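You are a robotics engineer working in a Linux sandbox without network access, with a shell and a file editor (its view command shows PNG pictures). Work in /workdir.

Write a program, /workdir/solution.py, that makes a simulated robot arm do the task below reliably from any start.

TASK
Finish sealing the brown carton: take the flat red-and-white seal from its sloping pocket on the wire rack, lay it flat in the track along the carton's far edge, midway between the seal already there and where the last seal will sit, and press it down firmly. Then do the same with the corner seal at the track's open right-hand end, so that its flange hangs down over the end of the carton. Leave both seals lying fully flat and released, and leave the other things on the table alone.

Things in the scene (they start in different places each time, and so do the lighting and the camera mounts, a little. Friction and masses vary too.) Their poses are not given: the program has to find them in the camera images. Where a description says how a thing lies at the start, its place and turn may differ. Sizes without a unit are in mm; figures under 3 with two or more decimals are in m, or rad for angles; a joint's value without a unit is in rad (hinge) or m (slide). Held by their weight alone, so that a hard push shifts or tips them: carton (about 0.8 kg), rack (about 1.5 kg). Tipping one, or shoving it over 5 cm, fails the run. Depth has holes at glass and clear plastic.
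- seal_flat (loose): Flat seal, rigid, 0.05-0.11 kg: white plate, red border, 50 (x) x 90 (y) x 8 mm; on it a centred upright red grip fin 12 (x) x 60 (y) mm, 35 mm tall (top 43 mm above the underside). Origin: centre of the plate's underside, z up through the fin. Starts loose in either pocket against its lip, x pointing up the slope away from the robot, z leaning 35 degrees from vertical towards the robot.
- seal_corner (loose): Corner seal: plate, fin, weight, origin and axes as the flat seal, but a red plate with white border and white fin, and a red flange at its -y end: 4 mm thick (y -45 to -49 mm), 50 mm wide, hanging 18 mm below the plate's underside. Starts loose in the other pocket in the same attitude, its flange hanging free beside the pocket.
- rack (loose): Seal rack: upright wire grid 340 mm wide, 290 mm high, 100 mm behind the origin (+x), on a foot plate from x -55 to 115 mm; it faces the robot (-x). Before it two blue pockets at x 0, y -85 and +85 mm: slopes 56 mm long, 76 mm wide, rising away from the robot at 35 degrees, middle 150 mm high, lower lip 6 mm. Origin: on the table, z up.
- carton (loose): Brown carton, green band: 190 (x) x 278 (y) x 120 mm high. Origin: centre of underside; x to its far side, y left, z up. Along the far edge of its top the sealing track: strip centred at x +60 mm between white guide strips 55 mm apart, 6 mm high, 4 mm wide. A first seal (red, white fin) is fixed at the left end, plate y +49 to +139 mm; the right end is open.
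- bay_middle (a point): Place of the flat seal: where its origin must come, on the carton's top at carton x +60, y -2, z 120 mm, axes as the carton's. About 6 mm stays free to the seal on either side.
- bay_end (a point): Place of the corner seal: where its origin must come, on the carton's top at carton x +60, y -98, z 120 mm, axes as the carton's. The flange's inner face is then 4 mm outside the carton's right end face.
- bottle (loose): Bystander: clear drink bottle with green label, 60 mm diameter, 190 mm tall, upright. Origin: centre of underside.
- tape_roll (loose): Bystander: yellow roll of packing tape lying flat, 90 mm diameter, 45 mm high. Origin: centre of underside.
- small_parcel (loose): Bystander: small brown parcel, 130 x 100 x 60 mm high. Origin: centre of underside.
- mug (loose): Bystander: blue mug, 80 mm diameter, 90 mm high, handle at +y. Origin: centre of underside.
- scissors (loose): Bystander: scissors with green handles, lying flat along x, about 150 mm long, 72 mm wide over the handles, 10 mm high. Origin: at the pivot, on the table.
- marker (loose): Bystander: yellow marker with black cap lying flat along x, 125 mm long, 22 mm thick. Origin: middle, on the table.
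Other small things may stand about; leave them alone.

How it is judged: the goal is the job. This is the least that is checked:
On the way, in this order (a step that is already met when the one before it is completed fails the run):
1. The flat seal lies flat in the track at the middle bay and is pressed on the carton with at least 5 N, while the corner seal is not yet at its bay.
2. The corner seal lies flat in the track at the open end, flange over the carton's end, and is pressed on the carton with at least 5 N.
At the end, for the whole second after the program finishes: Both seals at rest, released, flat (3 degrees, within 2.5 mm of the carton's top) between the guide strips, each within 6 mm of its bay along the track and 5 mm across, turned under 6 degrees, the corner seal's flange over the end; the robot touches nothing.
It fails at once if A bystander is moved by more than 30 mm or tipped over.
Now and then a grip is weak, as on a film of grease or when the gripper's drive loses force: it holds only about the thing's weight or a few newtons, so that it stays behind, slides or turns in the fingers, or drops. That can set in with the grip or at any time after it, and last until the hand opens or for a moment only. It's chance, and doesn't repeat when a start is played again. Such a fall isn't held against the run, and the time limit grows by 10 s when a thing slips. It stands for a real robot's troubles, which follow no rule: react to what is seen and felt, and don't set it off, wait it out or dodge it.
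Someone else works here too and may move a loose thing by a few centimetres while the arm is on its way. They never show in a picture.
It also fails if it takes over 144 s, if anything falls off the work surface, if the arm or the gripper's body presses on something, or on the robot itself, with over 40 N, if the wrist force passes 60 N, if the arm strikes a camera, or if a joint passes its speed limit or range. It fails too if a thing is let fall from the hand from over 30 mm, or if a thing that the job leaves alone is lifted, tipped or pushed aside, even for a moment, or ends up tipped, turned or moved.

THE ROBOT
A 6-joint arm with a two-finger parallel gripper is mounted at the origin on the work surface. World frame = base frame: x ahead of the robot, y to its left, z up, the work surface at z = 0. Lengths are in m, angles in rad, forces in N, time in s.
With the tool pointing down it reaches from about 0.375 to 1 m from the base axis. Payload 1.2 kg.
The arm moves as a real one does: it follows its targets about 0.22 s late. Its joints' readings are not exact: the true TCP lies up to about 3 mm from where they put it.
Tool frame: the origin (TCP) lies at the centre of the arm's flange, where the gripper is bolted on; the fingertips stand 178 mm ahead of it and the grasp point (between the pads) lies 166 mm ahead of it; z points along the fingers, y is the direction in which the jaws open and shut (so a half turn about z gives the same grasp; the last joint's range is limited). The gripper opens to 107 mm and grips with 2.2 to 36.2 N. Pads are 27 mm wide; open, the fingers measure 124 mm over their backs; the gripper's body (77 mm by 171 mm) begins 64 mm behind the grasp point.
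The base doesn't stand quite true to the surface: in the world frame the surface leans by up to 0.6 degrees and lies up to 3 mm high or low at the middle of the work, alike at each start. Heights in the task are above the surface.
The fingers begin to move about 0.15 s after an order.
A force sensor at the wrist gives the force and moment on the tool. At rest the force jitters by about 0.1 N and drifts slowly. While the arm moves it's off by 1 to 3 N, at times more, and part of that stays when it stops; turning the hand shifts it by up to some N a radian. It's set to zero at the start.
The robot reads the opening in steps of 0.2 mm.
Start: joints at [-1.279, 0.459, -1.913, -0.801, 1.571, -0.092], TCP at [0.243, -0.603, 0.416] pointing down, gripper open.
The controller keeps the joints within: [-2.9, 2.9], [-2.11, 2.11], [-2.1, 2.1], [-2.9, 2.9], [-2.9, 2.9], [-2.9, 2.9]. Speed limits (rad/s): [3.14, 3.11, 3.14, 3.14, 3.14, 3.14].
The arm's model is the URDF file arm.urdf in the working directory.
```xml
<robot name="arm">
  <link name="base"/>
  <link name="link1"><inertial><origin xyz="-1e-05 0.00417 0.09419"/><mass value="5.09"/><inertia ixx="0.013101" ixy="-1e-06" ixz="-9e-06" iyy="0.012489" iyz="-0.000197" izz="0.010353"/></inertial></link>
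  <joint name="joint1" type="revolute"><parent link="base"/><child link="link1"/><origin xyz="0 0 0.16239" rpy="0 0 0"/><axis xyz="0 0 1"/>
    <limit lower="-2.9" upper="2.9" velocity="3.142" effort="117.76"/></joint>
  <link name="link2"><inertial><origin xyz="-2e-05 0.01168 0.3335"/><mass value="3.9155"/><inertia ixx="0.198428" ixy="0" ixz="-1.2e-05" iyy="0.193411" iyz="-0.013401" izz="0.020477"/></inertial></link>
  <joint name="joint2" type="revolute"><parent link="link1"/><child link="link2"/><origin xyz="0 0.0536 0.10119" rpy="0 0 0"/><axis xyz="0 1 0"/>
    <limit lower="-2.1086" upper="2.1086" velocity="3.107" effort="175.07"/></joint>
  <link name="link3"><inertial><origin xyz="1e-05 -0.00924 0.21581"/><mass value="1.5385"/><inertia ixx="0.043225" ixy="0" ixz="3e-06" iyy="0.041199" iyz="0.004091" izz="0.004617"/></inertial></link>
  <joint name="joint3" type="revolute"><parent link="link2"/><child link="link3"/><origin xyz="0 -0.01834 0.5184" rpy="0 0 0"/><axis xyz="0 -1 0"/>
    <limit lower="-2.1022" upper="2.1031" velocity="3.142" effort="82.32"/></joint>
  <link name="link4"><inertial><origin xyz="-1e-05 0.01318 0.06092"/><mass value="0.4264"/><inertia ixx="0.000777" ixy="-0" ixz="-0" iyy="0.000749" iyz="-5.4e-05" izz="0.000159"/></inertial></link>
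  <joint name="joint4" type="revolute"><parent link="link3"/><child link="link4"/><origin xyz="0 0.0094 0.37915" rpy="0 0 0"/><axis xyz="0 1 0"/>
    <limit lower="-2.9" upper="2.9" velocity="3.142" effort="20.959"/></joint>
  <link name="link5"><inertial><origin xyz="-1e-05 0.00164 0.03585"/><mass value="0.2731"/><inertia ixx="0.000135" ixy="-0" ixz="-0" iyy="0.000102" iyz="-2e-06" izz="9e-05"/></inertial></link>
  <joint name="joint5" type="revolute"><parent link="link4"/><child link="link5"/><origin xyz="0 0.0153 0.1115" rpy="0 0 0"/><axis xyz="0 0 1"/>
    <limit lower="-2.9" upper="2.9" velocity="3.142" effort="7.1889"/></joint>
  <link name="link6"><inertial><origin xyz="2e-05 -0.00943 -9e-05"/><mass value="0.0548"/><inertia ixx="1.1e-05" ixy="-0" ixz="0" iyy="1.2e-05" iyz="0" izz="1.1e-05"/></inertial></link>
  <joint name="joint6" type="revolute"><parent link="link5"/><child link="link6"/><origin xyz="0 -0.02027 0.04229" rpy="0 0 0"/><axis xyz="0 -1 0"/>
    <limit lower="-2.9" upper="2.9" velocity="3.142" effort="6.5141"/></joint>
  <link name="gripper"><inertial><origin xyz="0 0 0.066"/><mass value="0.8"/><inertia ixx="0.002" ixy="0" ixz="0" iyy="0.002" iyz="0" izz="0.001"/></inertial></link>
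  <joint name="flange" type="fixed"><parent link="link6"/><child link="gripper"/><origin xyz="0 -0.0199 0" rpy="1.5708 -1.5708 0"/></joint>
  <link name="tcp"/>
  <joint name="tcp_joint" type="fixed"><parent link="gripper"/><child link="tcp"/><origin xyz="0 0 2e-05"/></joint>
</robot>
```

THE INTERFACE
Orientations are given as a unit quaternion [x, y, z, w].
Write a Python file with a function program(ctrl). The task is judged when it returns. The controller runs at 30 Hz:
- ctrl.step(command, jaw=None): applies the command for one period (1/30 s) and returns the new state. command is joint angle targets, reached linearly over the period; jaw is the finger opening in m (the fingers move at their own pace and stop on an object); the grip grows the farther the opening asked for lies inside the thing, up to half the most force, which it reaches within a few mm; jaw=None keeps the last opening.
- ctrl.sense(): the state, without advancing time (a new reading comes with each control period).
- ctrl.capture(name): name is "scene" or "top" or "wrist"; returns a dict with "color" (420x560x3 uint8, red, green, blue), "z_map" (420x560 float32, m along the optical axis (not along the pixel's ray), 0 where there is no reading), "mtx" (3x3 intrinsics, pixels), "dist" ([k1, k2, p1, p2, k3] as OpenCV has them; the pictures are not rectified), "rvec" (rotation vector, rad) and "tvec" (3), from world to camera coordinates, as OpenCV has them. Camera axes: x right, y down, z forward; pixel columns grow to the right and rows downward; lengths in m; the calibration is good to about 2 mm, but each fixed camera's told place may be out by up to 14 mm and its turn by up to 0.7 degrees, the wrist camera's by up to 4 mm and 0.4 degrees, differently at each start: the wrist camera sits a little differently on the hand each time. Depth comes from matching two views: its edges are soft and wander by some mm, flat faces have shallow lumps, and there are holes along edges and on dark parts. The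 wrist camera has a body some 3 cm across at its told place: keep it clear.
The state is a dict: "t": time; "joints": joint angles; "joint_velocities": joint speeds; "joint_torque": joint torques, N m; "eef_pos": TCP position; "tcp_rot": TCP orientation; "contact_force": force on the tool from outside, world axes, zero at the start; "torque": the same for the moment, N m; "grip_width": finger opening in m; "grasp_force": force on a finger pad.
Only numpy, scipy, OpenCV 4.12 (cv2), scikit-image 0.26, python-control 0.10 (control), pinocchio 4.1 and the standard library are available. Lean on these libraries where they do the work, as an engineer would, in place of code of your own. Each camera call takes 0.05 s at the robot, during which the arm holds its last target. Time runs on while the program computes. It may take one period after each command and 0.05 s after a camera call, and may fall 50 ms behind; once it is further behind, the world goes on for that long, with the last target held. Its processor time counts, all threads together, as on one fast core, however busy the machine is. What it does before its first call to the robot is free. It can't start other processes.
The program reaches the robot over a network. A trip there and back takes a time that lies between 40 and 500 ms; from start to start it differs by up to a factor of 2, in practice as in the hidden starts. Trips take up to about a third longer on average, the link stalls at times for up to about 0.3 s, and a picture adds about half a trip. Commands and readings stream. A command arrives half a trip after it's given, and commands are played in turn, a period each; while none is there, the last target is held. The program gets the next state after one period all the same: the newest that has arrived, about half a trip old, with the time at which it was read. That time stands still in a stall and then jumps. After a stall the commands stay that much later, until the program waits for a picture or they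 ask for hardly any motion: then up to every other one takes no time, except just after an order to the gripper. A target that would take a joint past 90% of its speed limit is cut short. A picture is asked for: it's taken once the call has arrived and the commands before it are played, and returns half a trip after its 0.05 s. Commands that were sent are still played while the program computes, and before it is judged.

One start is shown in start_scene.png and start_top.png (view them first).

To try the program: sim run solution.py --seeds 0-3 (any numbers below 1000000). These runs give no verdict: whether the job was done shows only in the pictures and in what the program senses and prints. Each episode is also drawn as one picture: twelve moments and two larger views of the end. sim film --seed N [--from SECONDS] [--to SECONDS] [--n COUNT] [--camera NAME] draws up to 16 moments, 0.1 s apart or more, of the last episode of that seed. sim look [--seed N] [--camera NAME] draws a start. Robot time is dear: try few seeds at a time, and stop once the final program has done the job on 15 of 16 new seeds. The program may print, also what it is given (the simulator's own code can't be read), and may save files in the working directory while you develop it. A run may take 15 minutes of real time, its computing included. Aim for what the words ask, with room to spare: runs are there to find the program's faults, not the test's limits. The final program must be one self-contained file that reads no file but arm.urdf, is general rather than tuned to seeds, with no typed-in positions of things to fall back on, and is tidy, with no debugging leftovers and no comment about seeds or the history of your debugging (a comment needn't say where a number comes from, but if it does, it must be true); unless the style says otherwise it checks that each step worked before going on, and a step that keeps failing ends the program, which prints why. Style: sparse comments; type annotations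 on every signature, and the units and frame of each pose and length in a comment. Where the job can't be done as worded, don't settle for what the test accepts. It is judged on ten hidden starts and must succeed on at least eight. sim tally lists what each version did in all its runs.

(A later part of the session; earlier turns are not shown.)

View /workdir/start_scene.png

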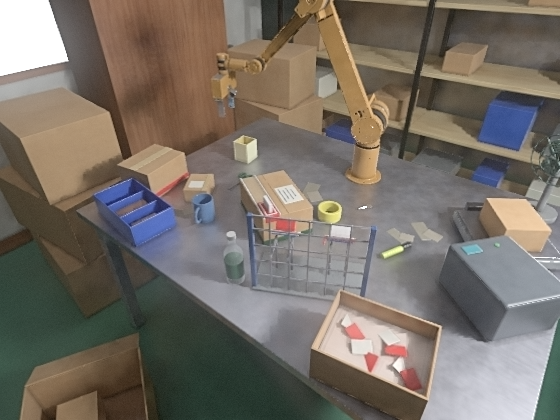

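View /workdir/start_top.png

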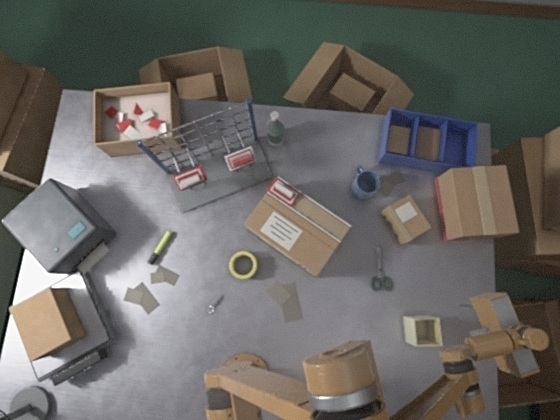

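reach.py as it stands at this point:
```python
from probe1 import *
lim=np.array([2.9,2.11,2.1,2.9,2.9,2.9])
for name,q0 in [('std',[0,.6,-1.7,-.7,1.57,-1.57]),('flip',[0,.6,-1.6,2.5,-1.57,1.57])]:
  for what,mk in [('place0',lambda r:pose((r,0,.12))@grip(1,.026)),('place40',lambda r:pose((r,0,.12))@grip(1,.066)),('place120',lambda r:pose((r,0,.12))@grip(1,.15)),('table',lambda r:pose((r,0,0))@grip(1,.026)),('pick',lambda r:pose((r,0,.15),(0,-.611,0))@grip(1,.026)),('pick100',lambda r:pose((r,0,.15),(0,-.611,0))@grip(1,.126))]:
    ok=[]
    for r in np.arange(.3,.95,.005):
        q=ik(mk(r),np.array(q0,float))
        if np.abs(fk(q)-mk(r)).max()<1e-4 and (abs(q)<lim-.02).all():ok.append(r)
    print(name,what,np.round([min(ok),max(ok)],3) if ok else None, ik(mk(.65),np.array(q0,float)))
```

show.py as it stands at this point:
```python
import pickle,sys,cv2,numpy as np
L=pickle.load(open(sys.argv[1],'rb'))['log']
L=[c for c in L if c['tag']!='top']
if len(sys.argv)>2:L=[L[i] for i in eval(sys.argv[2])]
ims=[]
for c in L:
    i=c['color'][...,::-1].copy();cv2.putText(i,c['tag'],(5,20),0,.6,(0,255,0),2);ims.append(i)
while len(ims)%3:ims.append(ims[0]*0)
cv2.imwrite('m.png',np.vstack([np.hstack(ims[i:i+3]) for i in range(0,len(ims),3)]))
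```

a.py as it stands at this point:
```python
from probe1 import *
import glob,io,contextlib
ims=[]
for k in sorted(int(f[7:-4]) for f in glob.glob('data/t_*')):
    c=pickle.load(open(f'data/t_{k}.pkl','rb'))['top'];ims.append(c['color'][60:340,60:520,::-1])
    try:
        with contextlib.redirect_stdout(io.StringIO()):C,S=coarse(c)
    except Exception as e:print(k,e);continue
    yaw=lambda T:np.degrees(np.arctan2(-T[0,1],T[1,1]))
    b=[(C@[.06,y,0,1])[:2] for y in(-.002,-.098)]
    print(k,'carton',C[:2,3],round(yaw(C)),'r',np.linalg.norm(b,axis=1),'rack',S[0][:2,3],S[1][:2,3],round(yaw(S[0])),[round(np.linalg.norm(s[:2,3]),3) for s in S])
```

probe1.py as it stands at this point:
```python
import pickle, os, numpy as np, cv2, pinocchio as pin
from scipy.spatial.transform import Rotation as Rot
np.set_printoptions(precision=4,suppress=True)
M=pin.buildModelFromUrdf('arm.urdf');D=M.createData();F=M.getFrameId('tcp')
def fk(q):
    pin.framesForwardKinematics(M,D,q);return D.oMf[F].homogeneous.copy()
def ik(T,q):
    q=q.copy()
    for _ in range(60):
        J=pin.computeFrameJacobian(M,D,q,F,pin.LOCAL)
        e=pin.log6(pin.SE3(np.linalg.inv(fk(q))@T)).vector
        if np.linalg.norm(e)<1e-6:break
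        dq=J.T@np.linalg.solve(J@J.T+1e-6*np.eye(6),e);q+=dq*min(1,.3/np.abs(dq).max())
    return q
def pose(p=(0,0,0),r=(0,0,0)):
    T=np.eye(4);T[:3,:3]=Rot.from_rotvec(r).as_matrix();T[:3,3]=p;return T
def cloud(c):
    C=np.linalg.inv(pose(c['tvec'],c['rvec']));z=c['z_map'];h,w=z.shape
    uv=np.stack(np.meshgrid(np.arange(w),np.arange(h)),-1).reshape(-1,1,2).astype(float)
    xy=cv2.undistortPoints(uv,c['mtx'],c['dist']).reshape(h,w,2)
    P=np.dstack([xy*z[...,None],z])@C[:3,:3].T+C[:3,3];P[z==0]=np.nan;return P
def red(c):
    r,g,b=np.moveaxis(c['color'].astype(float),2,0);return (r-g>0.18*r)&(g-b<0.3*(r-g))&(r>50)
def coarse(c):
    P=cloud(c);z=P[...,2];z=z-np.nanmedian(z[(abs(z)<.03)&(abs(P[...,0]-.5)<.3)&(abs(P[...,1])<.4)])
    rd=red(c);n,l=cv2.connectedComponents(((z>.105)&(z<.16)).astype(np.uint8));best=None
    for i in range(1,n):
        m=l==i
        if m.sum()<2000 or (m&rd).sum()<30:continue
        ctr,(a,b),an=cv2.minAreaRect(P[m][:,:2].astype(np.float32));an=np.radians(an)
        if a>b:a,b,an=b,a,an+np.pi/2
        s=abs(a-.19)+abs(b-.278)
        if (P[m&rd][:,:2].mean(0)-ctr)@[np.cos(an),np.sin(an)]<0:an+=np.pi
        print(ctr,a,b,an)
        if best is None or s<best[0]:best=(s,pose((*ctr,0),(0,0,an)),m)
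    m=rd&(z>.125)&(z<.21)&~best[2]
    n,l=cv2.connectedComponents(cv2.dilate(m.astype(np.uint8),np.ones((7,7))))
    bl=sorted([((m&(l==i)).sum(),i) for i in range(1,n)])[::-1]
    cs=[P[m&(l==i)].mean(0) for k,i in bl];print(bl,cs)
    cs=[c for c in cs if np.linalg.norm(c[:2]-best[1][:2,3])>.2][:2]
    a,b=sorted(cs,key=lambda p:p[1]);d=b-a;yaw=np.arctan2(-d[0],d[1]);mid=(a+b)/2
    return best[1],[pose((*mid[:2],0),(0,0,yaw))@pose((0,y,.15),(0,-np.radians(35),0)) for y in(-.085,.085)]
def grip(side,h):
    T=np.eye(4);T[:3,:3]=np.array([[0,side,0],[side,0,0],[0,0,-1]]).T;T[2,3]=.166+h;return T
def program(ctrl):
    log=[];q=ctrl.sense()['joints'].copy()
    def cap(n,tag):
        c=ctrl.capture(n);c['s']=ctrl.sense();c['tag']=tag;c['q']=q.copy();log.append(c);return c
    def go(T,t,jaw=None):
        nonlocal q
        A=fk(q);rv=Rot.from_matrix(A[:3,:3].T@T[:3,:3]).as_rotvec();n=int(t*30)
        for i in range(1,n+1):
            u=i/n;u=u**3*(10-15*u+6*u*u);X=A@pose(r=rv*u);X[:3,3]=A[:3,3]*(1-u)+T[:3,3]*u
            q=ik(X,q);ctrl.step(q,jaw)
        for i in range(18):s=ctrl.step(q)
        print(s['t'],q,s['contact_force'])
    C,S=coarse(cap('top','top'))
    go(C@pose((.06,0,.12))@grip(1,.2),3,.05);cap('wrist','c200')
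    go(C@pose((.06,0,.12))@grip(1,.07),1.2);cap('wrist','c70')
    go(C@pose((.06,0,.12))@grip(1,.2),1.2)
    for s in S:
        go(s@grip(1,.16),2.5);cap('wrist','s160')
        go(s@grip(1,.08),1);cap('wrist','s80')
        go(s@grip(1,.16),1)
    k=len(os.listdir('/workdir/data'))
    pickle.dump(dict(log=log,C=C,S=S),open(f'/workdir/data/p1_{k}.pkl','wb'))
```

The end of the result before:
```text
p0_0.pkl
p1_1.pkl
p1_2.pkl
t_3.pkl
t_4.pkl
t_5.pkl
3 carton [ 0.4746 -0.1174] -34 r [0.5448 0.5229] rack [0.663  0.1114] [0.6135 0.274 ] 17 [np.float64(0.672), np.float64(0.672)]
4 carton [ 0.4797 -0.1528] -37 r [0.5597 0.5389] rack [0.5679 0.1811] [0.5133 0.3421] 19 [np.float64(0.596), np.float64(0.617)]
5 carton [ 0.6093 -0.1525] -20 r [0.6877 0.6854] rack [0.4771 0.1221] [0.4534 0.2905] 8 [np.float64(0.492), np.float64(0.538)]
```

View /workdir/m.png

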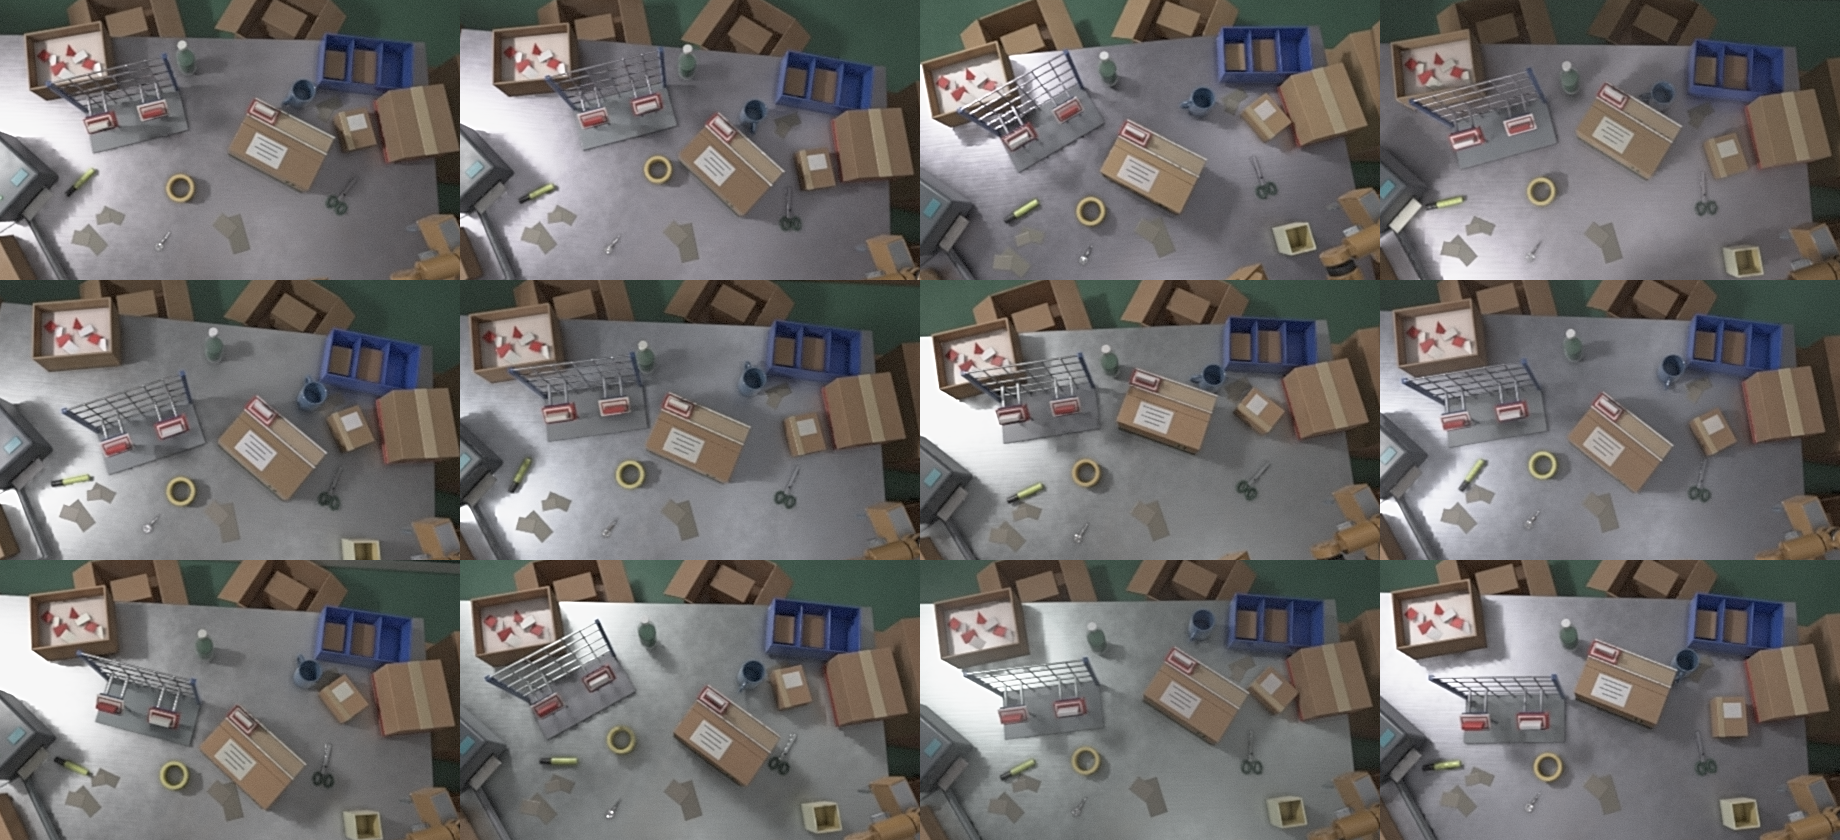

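```bash
cd /workdir; cat > reach.py <<'E'
from probe1 import *
lim=np.array([2.9,2.11,2.1,2.9,2.9,2.9])
def g(a,up=0,back=0):
    T=np.eye(4);T[:3,:3]=np.diag([-1,1,-1]);return pose((0,0,.027+up),(0,-np.radians(a),0))@T@pose((0,0,-.166-back))
q0=np.array([0,.6,-1.6,2.3,-1.57,0])
for a in(0,10,15,20,25):
  print('alpha',a)
  for what,mk in [('place0',lambda r:pose((r,0,.12))@g(a)),('place70',lambda r:pose((r,0,.12))@g(a,.07)),('place150',lambda r:pose((r,0,.12))@g(a,.15)),('table',lambda r:pose((r,0,0))@g(a)),('pick',lambda r:pose((r,0,.15),(0,-.611,0))@g(a)),('pick80',lambda r:pose((r,0,.15),(0,-.611,0))@g(a,0,.08)),('pickup60',lambda r:pose((r,0,.15),(0,-.611,0))@g(a,.06))]:
    ok=[]
    for r in np.arange(.3,.95,.005):
        q=ik(mk(r),q0)
        if np.abs(fk(q)-mk(r)).max()<1e-4 and (abs(q)<lim-.02).all():ok.append(r)
    print('  ',what,np.round([min(ok),max(ok)],3) if ok else None, 'q4',np.round([ik(mk(r),q0)[3] for r in(.5,.6,.7,.74)],2))
qs=np.array([-1.279, 0.459, -1.913, -0.801, 1.571, -0.092])
qe=ik(pose((.55,-.15,.12),(0,0,-.5))@g(15,.2),q0);print(qe)
for u in np.linspace(0,1,11):
    q=qs+(qe-qs)*u;T=fk(q);print(T[:3,3],(T@[0,0,.178,1])[:3],D.oMi[4].translation)
E
python3 reach.py
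```

View /workdir/pics/film_3_2.png

```text
alpha 0
   place0 [0.315 0.695] q4 [2.37 2.58 2.89 3.17]
   place70 [0.3  0.66] q4 [2.5  2.7  3.02 3.15]
   place150 [0.3   0.605] q4 [2.67 2.86 3.21 3.52]
   table [0.325 0.725] q4 [2.17 2.41 2.73 2.98]
   pick [0.455 0.89 ] q4 [1.66 1.8  1.98 2.06]
   pick80 [0.47 0.92] q4 [1.78 1.89 2.03 2.1 ]
   pickup60 [0.47  0.915] q4 [1.75 1.86 2.01 2.08]
alpha 10
   place0 [0.35 0.76] q4 [2.17 2.36 2.61 2.76]
   place70 [0.325 0.735] q4 [2.31 2.49 2.74 2.9 ]
   place150 [0.3  0.69] q4 [2.49 2.65 2.92 3.15]
   table [0.36 0.78] q4 [1.95 2.17 2.44 2.59]
   pick [0.5   0.935] q4 [1.42 1.56 1.72 1.79]
   pick80 [0.53  0.945] q4 [1.53 1.62 1.75 1.8 ]
   pickup60 [0.515 0.945] q4 [1.52 1.63 1.76 1.82]
alpha 15
   place0 [0.365 0.79 ] q4 [2.07 2.25 2.48 2.61]
   place70 [0.345 0.765] q4 [2.21 2.38 2.61 2.74]
   place150 [0.3   0.725] q4 [2.39 2.55 2.78 2.94]
   table [0.385 0.8  ] q4 [1.84 2.05 2.3  2.43]
   pick [0.525 0.945] q4 [1.29 1.43 1.58 1.65]
   pick80 [0.565 0.945] q4 [1.39 1.48 1.6  1.66]
   pickup60 [0.54  0.945] q4 [1.4  1.5  1.63 1.69]
alpha 20
   place0 [0.385 0.815] q4 [1.96 2.13 2.35 2.46]
   place70 [0.36  0.795] q4 [2.11 2.27 2.48 2.59]
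   place150 [0.315 0.76 ] q4 [2.3  2.44 2.65 2.78]
   table [0.405 0.825] q4 [1.72 1.93 2.17 2.28]
   pick [0.55  0.945] q4 [1.16 1.29 1.45 1.51]
   pick80 [0.595 0.945] q4 [1.24 1.33 1.45 1.51]
   pickup60 [0.56  0.945] q4 [1.28 1.38 1.5  1.56]
alpha 25
   place0 [0.405 0.835] q4 [1.85 2.02 2.22 2.32]
   place70 [0.38 0.82] q4 [2.01 2.16 2.35 2.45]
   place150 [0.33 0.79] q4 [2.2  2.33 2.52 2.63]
   table [0.425 0.845] q4 [1.6  1.81 2.03 2.14]
   pick [0.57  0.945] q4 [1.02 1.16 1.31 1.37]
   pick80 [0.625 0.945] q4 [1.09 1.18 1.3  1.35]
   pickup60 [0.585 0.945] q4 [1.15 1.24 1.37 1.42]
[-0.3583  0.6131 -1.2299  2.61   -1.5343  0.1369]
[ 0.2436 -0.6027  0.4158] [ 0.2437 -0.6026  0.2378] [ 0.1847 -0.4598  0.456 ]
[ 0.2881 -0.586   0.3863] [ 0.2196 -0.5616  0.2238] [ 0.2342 -0.4605  0.4668]
[ 0.3285 -0.5575  0.3669] [ 0.2003 -0.5348  0.2455] [ 0.2848 -0.4551  0.4781]
[ 0.3655 -0.5212  0.3574] [ 0.2016 -0.5299  0.2885] [ 0.3359 -0.4434  0.49  ]
[ 0.3996 -0.4791  0.3566] [ 0.2344 -0.5409  0.3333] [ 0.3866 -0.4253  0.5025]
[ 0.431  -0.4318  0.3628] [ 0.2988 -0.551   0.3624] [ 0.4361 -0.4008  0.5154]
[ 0.4585 -0.3788  0.3751] [ 0.3831 -0.5399  0.367 ] [ 0.4835 -0.37    0.5288]
[ 0.4806 -0.3204  0.394 ] [ 0.4669 -0.4924  0.3504] [ 0.5281 -0.3333  0.5425]
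[ 0.4961 -0.2577  0.4212] [ 0.5294 -0.4048  0.3267] [ 0.569  -0.2909  0.5566]
[ 0.5057 -0.1931  0.4587] [ 0.5578 -0.2856  0.3157] [ 0.6055 -0.2432  0.571 ]
[ 0.5123 -0.1294  0.5073] [ 0.5527 -0.1515  0.3354] [ 0.637  -0.1909  0.5856]
```

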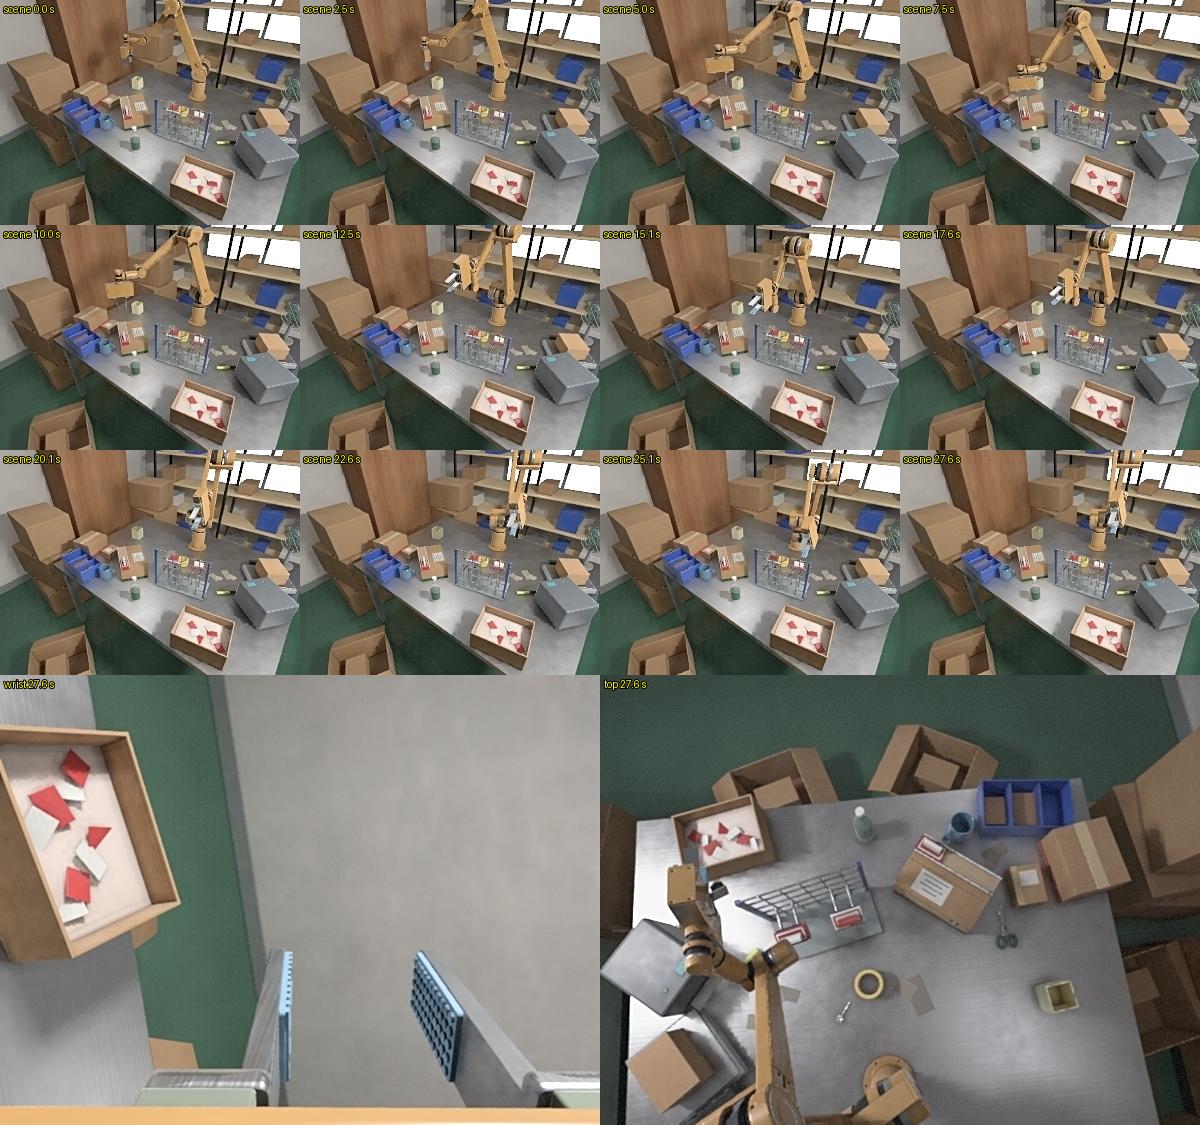

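```bash
cd /workdir; cat > probe2.py <<'E'
from probe1 import *
E
python3 - <<'E'
s=open('/workdir/probe1.py').read()
s=s[:s.index('def program')]+'''
def g(a,up=0,back=0):
    T=np.eye(4);T[:3,:3]=np.diag([-1,1,-1]);return pose((0,0,.027+up),(0,-np.radians(a),0))@T@pose((0,0,-.166-back))
def program(ctrl):
    log=[];q=ctrl.sense()['joints'].copy()
    def cap(n,tag):
        c=ctrl.capture(n);c['s']=ctrl.sense();c['tag']=tag;c['q']=q.copy();log.append(c);return c
    def go(T,t,jaw=None):
        nonlocal q
        A=fk(q);rv=Rot.from_matrix(A[:3,:3].T@T[:3,:3]).as_rotvec();n=int(t*30)
        for i in range(1,n+1):
            u=i/n;u=u**3*(10-15*u+6*u*u);X=A@pose(r=rv*u);X[:3,3]=A[:3,3]*(1-u)+T[:3,3]*u
            q=ik(X,q);ctrl.step(q,jaw)
        for i in range(15):s=ctrl.step(q)
        print(s['t'],q,s['contact_force'])
    C,S=coarse(cap('top','top'))
    qe=ik(C@pose((.06,0,.12))@g(20,0,.14),np.array([0,.6,-1.6,2.3,-1.57,0]));q0=q.copy()
    for i in range(1,121):
        u=i/120;u=u**3*(10-15*u+6*u*u);q=q0+(qe-q0)*u;q[1]-=.15*np.sin(np.pi*u);ctrl.step(q,.085)
    go(fk(q),.1);cap('wrist','c140')
    go(C@pose((.06,0,.12))@g(10,.04),1.2);cap('wrist','mid40')
    go(C@pose((.06,-.098,.12))@g(10,.04),1.2);cap('wrist','end40')
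    go(C@pose((.06,0,.12))@g(20,.12),1.2)
    for s in S:
        go(s@g(0,0,.12),2.5);cap('wrist','s120')
        go(s@g(0,0,.055),1);cap('wrist','s55')
        go(s@g(0,0,.12),1)
    pickle.dump(dict(log=log,C=C,S=S),open(f'/workdir/data/p2_{int(C[0,3]*1e4)}.pkl','wb'))
'''
open('/workdir/probe2.py','w').write(s)
E
sim run probe2.py --seeds 3-5; ls data; python3 show.py $(ls data/p2_* | head -1)
```

View /workdir/m.png

```text
seed 3: ran (30.72 s, 0.06 s of it while the program computed)
  peaks (forces smoothed over 0.04 s; joint_speed as a share of its limit): {'wrist_N': 0.67, 'joint_speed': 0.48}; upsets: ['carton was moved 25 mm at 4.7 s']
  printed:
    (0.5416987538337708, -0.2593954801559448) 0.19410201907157898 0.2867254912853241 5.83019585366894
    [(np.int64(231), 2), (np.int64(208), 1)] [array([0.5968, 0.2932, 0.1613]), array([0.617 , 0.1373, 0.1711])]
    5.2167 [-0.5567  0.6912 -1.253   2.4208 -1.6062 -0.0975] [-0.363  -0.7258 -0.6921]
    7.8833 [-0.543   0.9559 -1.01    2.5726 -1.5864 -0.0886] [-0.033  -0.7475 -0.253 ]
    10.45 [-0.6976  0.9718 -0.9767  2.5944 -1.6129 -0.241 ] [-0.9226 -0.6511 -0.5403]
    13.075 [-0.5483  0.7945 -1.0806  2.4896 -1.6033 -0.0896] [-0.2807 -0.9377 -0.2017]
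    16.0833 [ 0.1068  0.4597 -1.6688  1.9732 -1.5833 -0.0179] [-0.4621 -0.0181 -1.7391]
    18.3833 [ 0.1085  0.5774 -1.6244  1.8998 -1.5823 -0.0164] [-0.02   -0.6891 -0.001 ]
    20.8917 [ 0.1068  0.4597 -1.6688  1.9732 -1.5833 -0.0179] [ 0.2511 -0.555   0.0637]
    23.8667 [ 0.4805  0.5528 -1.5157  2.0625 -1.3718  0.2922] [ 0.1648 -0.0665 -0.1246]
    26.1417 [ 0.4554  0.66   -1.4729  1.994  -1.3856  0.2708] [ 0.2425  0.0979 -0.6163]
    28.725 [ 0.4805  0.5528 -1.5157  2.0625 -1.3718  0.2922] [-0.2387 -0.2548 -0.2949]
seed 4: ran (28.47 s, 0.06 s of it while the program computed)
  peaks (forces smoothed over 0.04 s; joint_speed as a share of its limit): {'wrist_N': 0.48, 'joint_speed': 0.46}
  printed:
    (0.5062994956970215, -0.2311897873878479) 0.19590406119823456 0.28275078535079956 5.6062044983382915
    [(np.int64(231), 2), (np.int64(194), 1)] [array([0.5928, 0.2069, 0.1458]), array([0.6725, 0.049 , 0.1392])]
    5.0 [-0.5198  0.6145 -1.4001  2.3527 -1.5172  0.1479] [ 0.7795  1.0766 -0.227 ]
    7.3917 [-0.5422  0.8686 -1.2024  2.4683 -1.5475  0.1328] [ 0.8712  0.4974 -0.2907]
    9.75 [-0.7143  0.8414 -1.2613  2.4353 -1.5773 -0.0367] [0.7171 0.4943 0.2893]
    12.1083 [-0.5336  0.7082 -1.2534  2.405  -1.5219  0.1349] [ 0.8969  0.6542 -0.1213]
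    15.0333 [-0.2021  0.5921 -1.4746  2.1436 -1.9347 -0.5751] [ 0.2492  0.3856 -0.2059]
    17.25 [-0.1575  0.6948 -1.4309  2.0701 -1.913  -0.5336] [ 0.6756  0.1222 -0.2394]
    19.375 [-0.2021  0.5921 -1.4746  2.1436 -1.9347 -0.5751] [0.1115 0.5078 0.4481]
    22.3667 [ 0.1254  0.465  -1.6706  1.9936 -1.7643 -0.2837] [ 1.1089  1.0119 -0.0653]
    24.6417 [ 0.1526  0.5811 -1.627   1.9169 -1.7493 -0.2607] [0.2214 0.7325 0.0407]
    26.7917 [ 0.1254  0.465  -1.6706  1.9936 -1.7643 -0.2837] [0.0195 0.7798 0.2265]
seed 5: ran (31.01 s, 0.06 s of it while the program computed)
  peaks (forces smoothed over 0.04 s; joint_speed as a share of its limit): {'wrist_N': 0.4, 'joint_speed': 0.45}
  printed:
    (0.4745676517486572, -0.11735469102859497) 0.19144603610038757 0.28002336621284485 5.681989141372295
    [(np.int64(237), 1), (np.int64(150), 2)] [array([0.6609, 0.1186, 0.1555]), array([0.6157, 0.2669, 0.1471])]
    5.2667 [-0.3336  0.5034 -1.6057  2.2656 -1.4802  0.2521] [ 0.4838 -0.3892  0.1354]
    7.9167 [-0.3765  0.7538 -1.4538  2.3346 -1.5321  0.2214] [ 1.0606 -0.7966 -0.1861]
    10.7167 [-0.5728  0.7157 -1.5338  2.2884 -1.5659  0.0279] [ 0.7591 -0.9292 -0.0772]
    13.4667 [-0.3602  0.589  -1.4843  2.2993 -1.4891  0.227 ] [ 0.4382 -0.411   0.5925]
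    16.4583 [-0.0162  0.5368 -1.5422  2.0456 -1.7478 -0.2584] [ 0.9692 -0.4629  0.1464]
    18.8333 [ 0.0065  0.65   -1.4904  1.9809 -1.7352 -0.2392] [-0.0776 -0.3525  0.053 ]
    21.275 [-0.0162  0.5368 -1.5422  2.0456 -1.7478 -0.2584] [ 0.4601 -0.6824  1.0123]
    24.275 [ 0.3459  0.5298 -1.5462  2.0262 -1.5421  0.041 ] [ 0.0619 -1.1136  0.0423]
    26.5667 [ 0.3422  0.6438 -1.4951  1.9632 -1.5442  0.038 ] [ 0.7623 -0.4918 -0.0389]
    29.05 [ 0.3459  0.5298 -1.5462  2.0262 -1.5421  0.041 ] [ 0.0906 -0.6275 -0.2087]
seed 3 drawn, picture: /workdir/pics/film_18_3.png
seed 4 drawn, picture: /workdir/pics/film_18_4.png
seed 5 drawn, picture: /workdir/pics/film_18_5.png
3 run
p0_0.pkl
p1_1.pkl
p1_2.pkl
p2_4745.pkl
p2_5062.pkl
p2_5416.pkl
t_3.pkl
t_4.pkl
t_5.pkl
```

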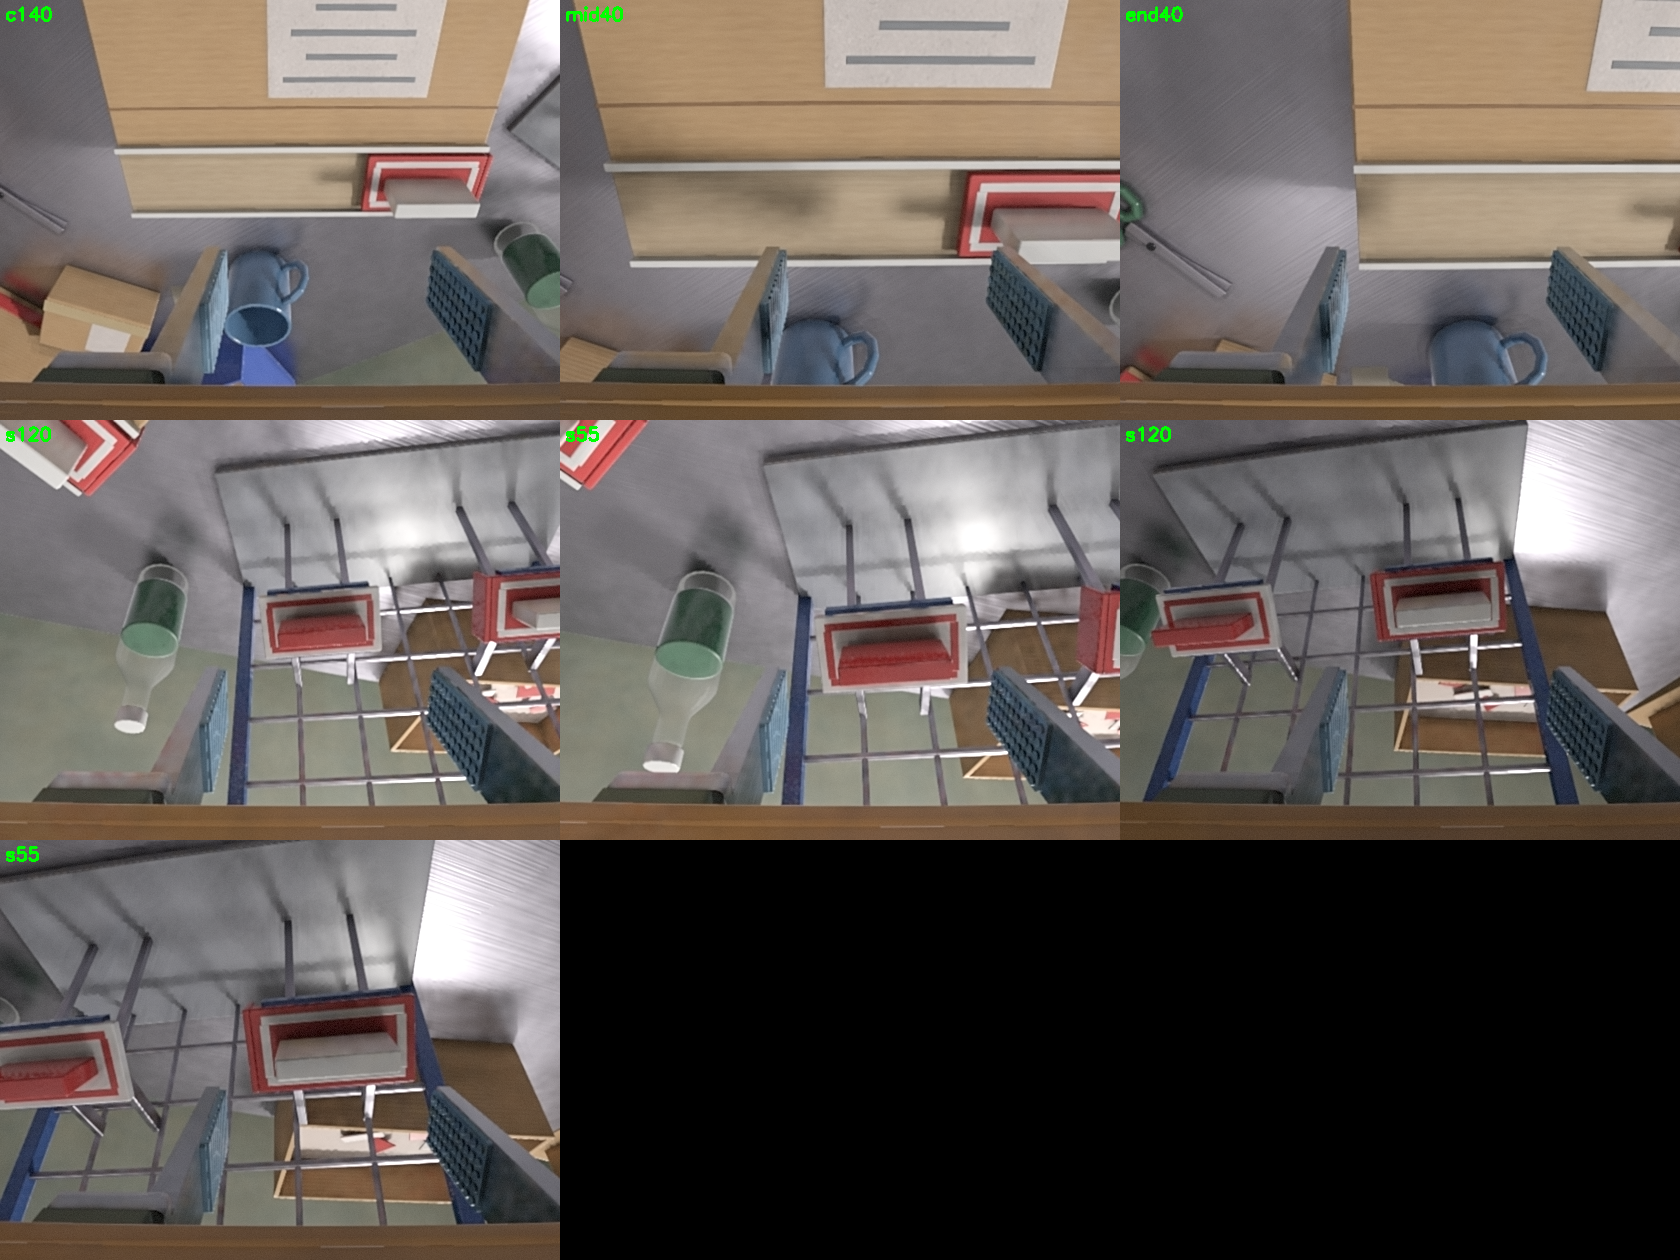

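```bash
cd /workdir; cat > a.py <<'E'
from probe1 import *
from scipy.optimize import least_squares
d=pickle.load(open('data/p2_4745.pkl','rb'));L=d['log']
B=np.array([[[0,0,.004],[.025,.045,.004]],[[0,0,.0255],[.006,.03,.0175]]])
def sdf(p,B):
    q=abs(p[:,None]-B[:,0])-B[:,1];return (np.linalg.norm(np.maximum(q,0),axis=2)+np.minimum(q.max(2),0)).min(1)
def ortho(c,T,z,xs,ys,k=10):
    g=np.stack(np.meshgrid(np.arange(*ys,1/k),np.arange(*xs,1/k))[::-1],-1)/1000
    P=np.dstack([g,np.full(g.shape[:2],z)])@T[:3,:3].T+T[:3,3]
    uv=cv2.projectPoints(P.reshape(-1,3),c['rvec'],c['tvec'],c['mtx'],c['dist'])[0].reshape(*g.shape).astype(np.float32)
    im=cv2.remap(c['color'][...,::-1].copy(),uv,None,cv2.INTER_CUBIC)
    W=cv2.remap(cloud(c).astype(np.float32),uv,None,cv2.INTER_LINEAR);W=(W-T[:3,3])@T[:3,:3]
    h=cv2.applyColorMap(np.nan_to_num(np.clip((W[...,2]-z+.004)/.012*255,0,255)).astype(np.uint8),cv2.COLORMAP_TURBO)
    for I in(im,h):
      for x in range(xs[0],xs[1],5):cv2.line(I,(0,(x-xs[0])*k),(20,(x-xs[0])*k),(0,255,0));cv2.putText(I,str(x),(22,(x-xs[0])*k+4),0,.35,(0,255,0))
      for y in range(ys[0],ys[1],5):cv2.line(I,((y-ys[0])*k,0),((y-ys[0])*k,15),(0,255,0))
    return im,h
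out=[]
for c,T in[(L[5],d['S'][0]),(L[7],d['S'][1])]:
    P=cloud(c).reshape(-1,3);col=c['color'].reshape(-1,3).astype(int)
    for rad in(.02,.01,.004,.002):
        p=(P-T[:3,3])@T[:3,:3];m=(sdf(np.nan_to_num(p,nan=1),B)<rad)&(col[:,2]<col[:,0]+10);p=p[m][::5]
        f=lambda x:sdf((p-x[:3])@Rot.from_rotvec(x[3:]).as_matrix(),B)
        r=least_squares(f,np.zeros(6),loss='cauchy',f_scale=rad/3);T=T@pose(r.x[:3],r.x[3:])
    print(T,np.degrees(np.arccos(T[2,2])),r.fun.std())
    out.append(np.vstack(ortho(c,T,.008,(-30,30),(-50,50),9)))
cv2.imwrite('m.png',np.hstack(out))
E
python3 a.py
```

View /workdir/m.png

```text
[[ 0.7555 -0.4113 -0.5099  0.6694]
 [ 0.3368  0.9115 -0.2362  0.1278]
 [ 0.5619  0.0068  0.8272  0.1395]
 [ 0.      0.      0.      1.    ]] 34.189122765047195 0.0005968888716734214
[[ 0.7579 -0.4055 -0.511   0.5983]
 [ 0.3281  0.914  -0.2386  0.2804]
 [ 0.5638  0.0132  0.8258  0.1397]
 [ 0.      0.      0.      1.    ]] 34.32948080762968 0.0006477116248386469
```

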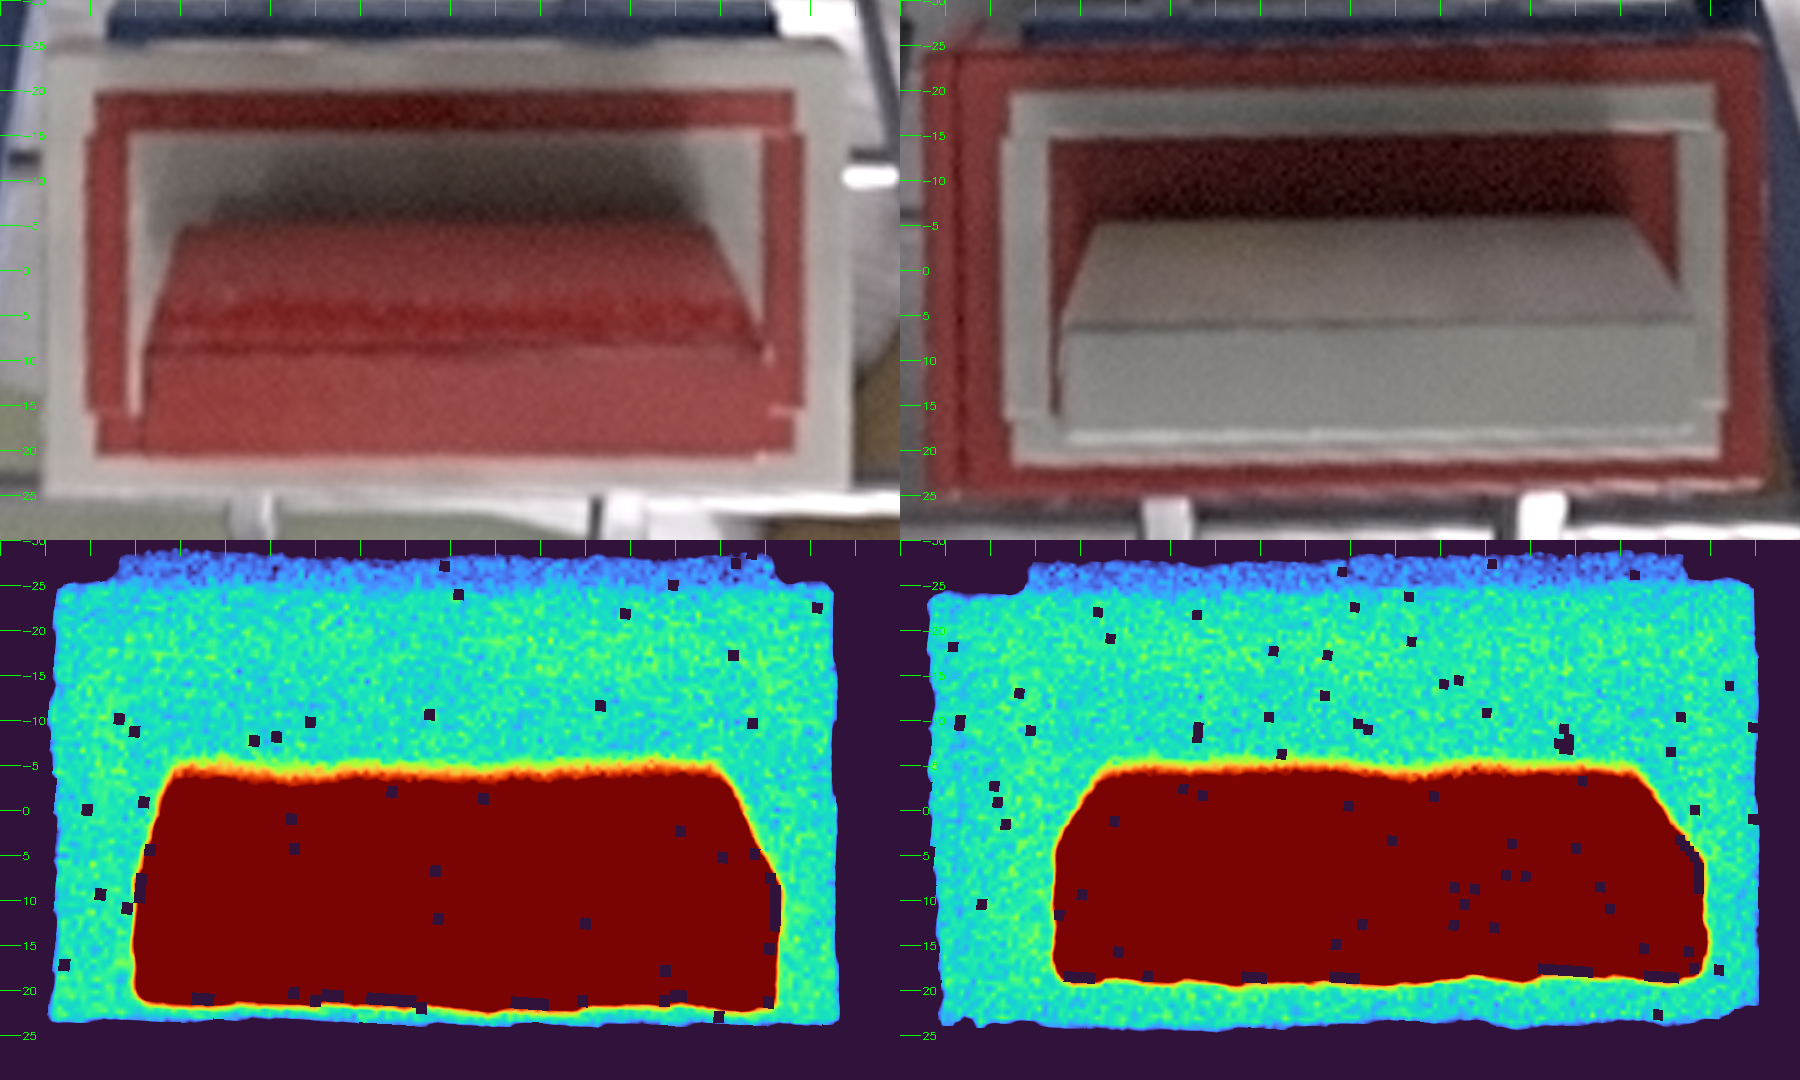

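```bash
cd /workdir; python3 - <<'E'
s=open('a.py').read()
s=s[:s.index('out=[]')]+'''
c=L[2];C=d['C'];T=C@pose((.06,.094,.11))
P=cloud(c).reshape(-1,3)
p=(P-C[:3,3])@C[:3,:3];m=(abs(p[:,0]+.03)<.05)&(abs(p[:,1])<.1);print('top z',np.median(p[m,2]))
for c2 in L[1:]:
    z=cloud(c2)[...,2];print(np.median(z[abs(z)<.02]))
out=[]
for c in(L[1],L[2]):
    P=cloud(c).reshape(-1,3);col=c['color'].reshape(-1,3).astype(int)
    for rad in(.02,.01,.004,.002):
        p=(P-T[:3,3])@T[:3,:3];m=(sdf(np.nan_to_num(p,nan=1),B)<rad)&(p[:,2]>.0065);p0=p[(abs(p[:,0]+.09)<.05)&(abs(p[:,1]+.094)<.12)][::100];p=p[m][::5]
        def f(x):
            R=Rot.from_rotvec(x[3:]).as_matrix();return np.r_[sdf((p-x[:3])@R,B),((p0-x[:3])@R)[:,2]]
        r=least_squares(f,np.zeros(6),loss='cauchy',f_scale=rad/3);T=T@pose(r.x[:3],r.x[3:])
    print(T)
    p=(P-T[:3,3])@T[:3,:3];m=abs(p[:,1]+.13)<.05
    print([(x,round(1000*np.median(p[m&(abs(p[:,0]*1000-x)<.5)&(p[:,2]>-.01),2]),1)) for x in range(-34,34)])
    out.append(ortho(c,T,.006,(-40,40),(-245,55),6)[0])
cv2.imwrite('m.png',np.vstack(out))
'''
open('b.py','w').write(s)
E
python3 b.py 2>&1 | sed 's/np.float64//g'
```

View /workdir/m.png

```text
top z 0.1137289571409261
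-0.007123831907146105
-0.006682156404772377
-0.005165660269116107
-0.008742473529326888
-0.0024108711220915124
-0.008825159903456503
-0.0017398593961885644
[[ 0.8253  0.5646  0.0086  0.577 ]
 [-0.5646  0.8254  0.0013 -0.0743]
 [-0.0064 -0.006   1.      0.1125]
 [ 0.      0.      0.      1.    ]]
[(-34, (0.0)), (-33, (0.2)), (-32, (1.5)), (-31, (4.3)), (-30, (6.0)), (-29, (6.1)), (-28, (5.5)), (-27, (4.7)), (-26, (3.6)), (-25, (2.5)), (-24, (1.3)), (-23, (0.6)), (-22, (0.4)), (-21, (0.3)), (-20, (0.2)), (-19, (0.4)), (-18, (0.5)), (-17, (0.4)), (-16, (0.4)), (-15, (0.5)), (-14, (0.5)), (-13, (0.5)), (-12, (0.7)), (-11, (0.5)), (-10, (0.5)), (-9, (0.5)), (-8, (0.5)), (-7, (0.4)), (-6, (0.3)), (-5, (0.4)), (-4, (0.3)), (-3, (0.3)), (-2, (0.2)), (-1, (0.3)), (0, (0.2)), (1, (0.2)), (2, (0.2)), (3, (0.1)), (4, (0.2)), (5, (0.0)), (6, (0.1)), (7, (0.1)), (8, (-0.1)), (9, (0.1)), (10, (-0.0)), (11, (0.1)), (12, (0.0)), (13, (0.1)), (14, (-0.1)), (15, (-0.1)), (16, (0.1)), (17, (-0.0)), (18, (-0.1)), (19, (0.0)), (20, (-0.0)), (21, (-0.1)), (22, (-0.0)), (23, (0.0)), (24, (-0.1)), (25, (-0.1)), (26, (0.3)), (27, (2.6)), (28, (4.6)), (29, (5.3)), (30, (4.8)), (31, (3.9)), (32, (3.0)), (33, (1.4))]
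[[ 0.8237  0.567   0.0108  0.5757]
 [-0.567   0.8237  0.0021 -0.0736]
 [-0.0077 -0.0078  0.9999  0.1123]
 [ 0.      0.      0.      1.    ]]
[(-34, (143.1)), (-33, (139.6)), (-32, (136.5)), (-31, (2.4)), (-30, (5.4)), (-29, (6.4)), (-28, (6.4)), (-27, (6.3)), (-26, (126.0)), (-25, (125.9)), (-24, (120.4)), (-23, (112.9)), (-22, (1.6)), (-21, (1.7)), (-20, (94.5)), (-19, (91.6)), (-18, (85.4)), (-17, (1.7)), (-16, (1.2)), (-15, (1.2)), (-14, (0.9)), (-13, (1.2)), (-12, (0.7)), (-11, (0.7)), (-10, (0.6)), (-9, (0.7)), (-8, (0.5)), (-7, (0.6)), (-6, (0.5)), (-5, (0.6)), (-4, (0.4)), (-3, (0.5)), (-2, (0.3)), (-1, (0.4)), (0, (0.5)), (1, (0.3)), (2, (0.5)), (3, (0.3)), (4, (0.4)), (5, (0.3)), (6, (0.3)), (7, (0.4)), (8, (0.3)), (9, (0.3)), (10, (0.2)), (11, (0.3)), (12, (0.3)), (13, (0.3)), (14, (0.4)), (15, (0.2)), (16, (0.4)), (17, (0.2)), (18, (0.3)), (19, (0.3)), (20, (0.4)), (21, (0.3)), (22, (0.4)), (23, (0.3)), (24, (0.3)), (25, (0.3)), (26, (0.3)), (27, (0.5)), (28, (3.0)), (29, (5.5)), (30, (6.2)), (31, (5.8)), (32, (4.9)), (33, (3.6))]
```

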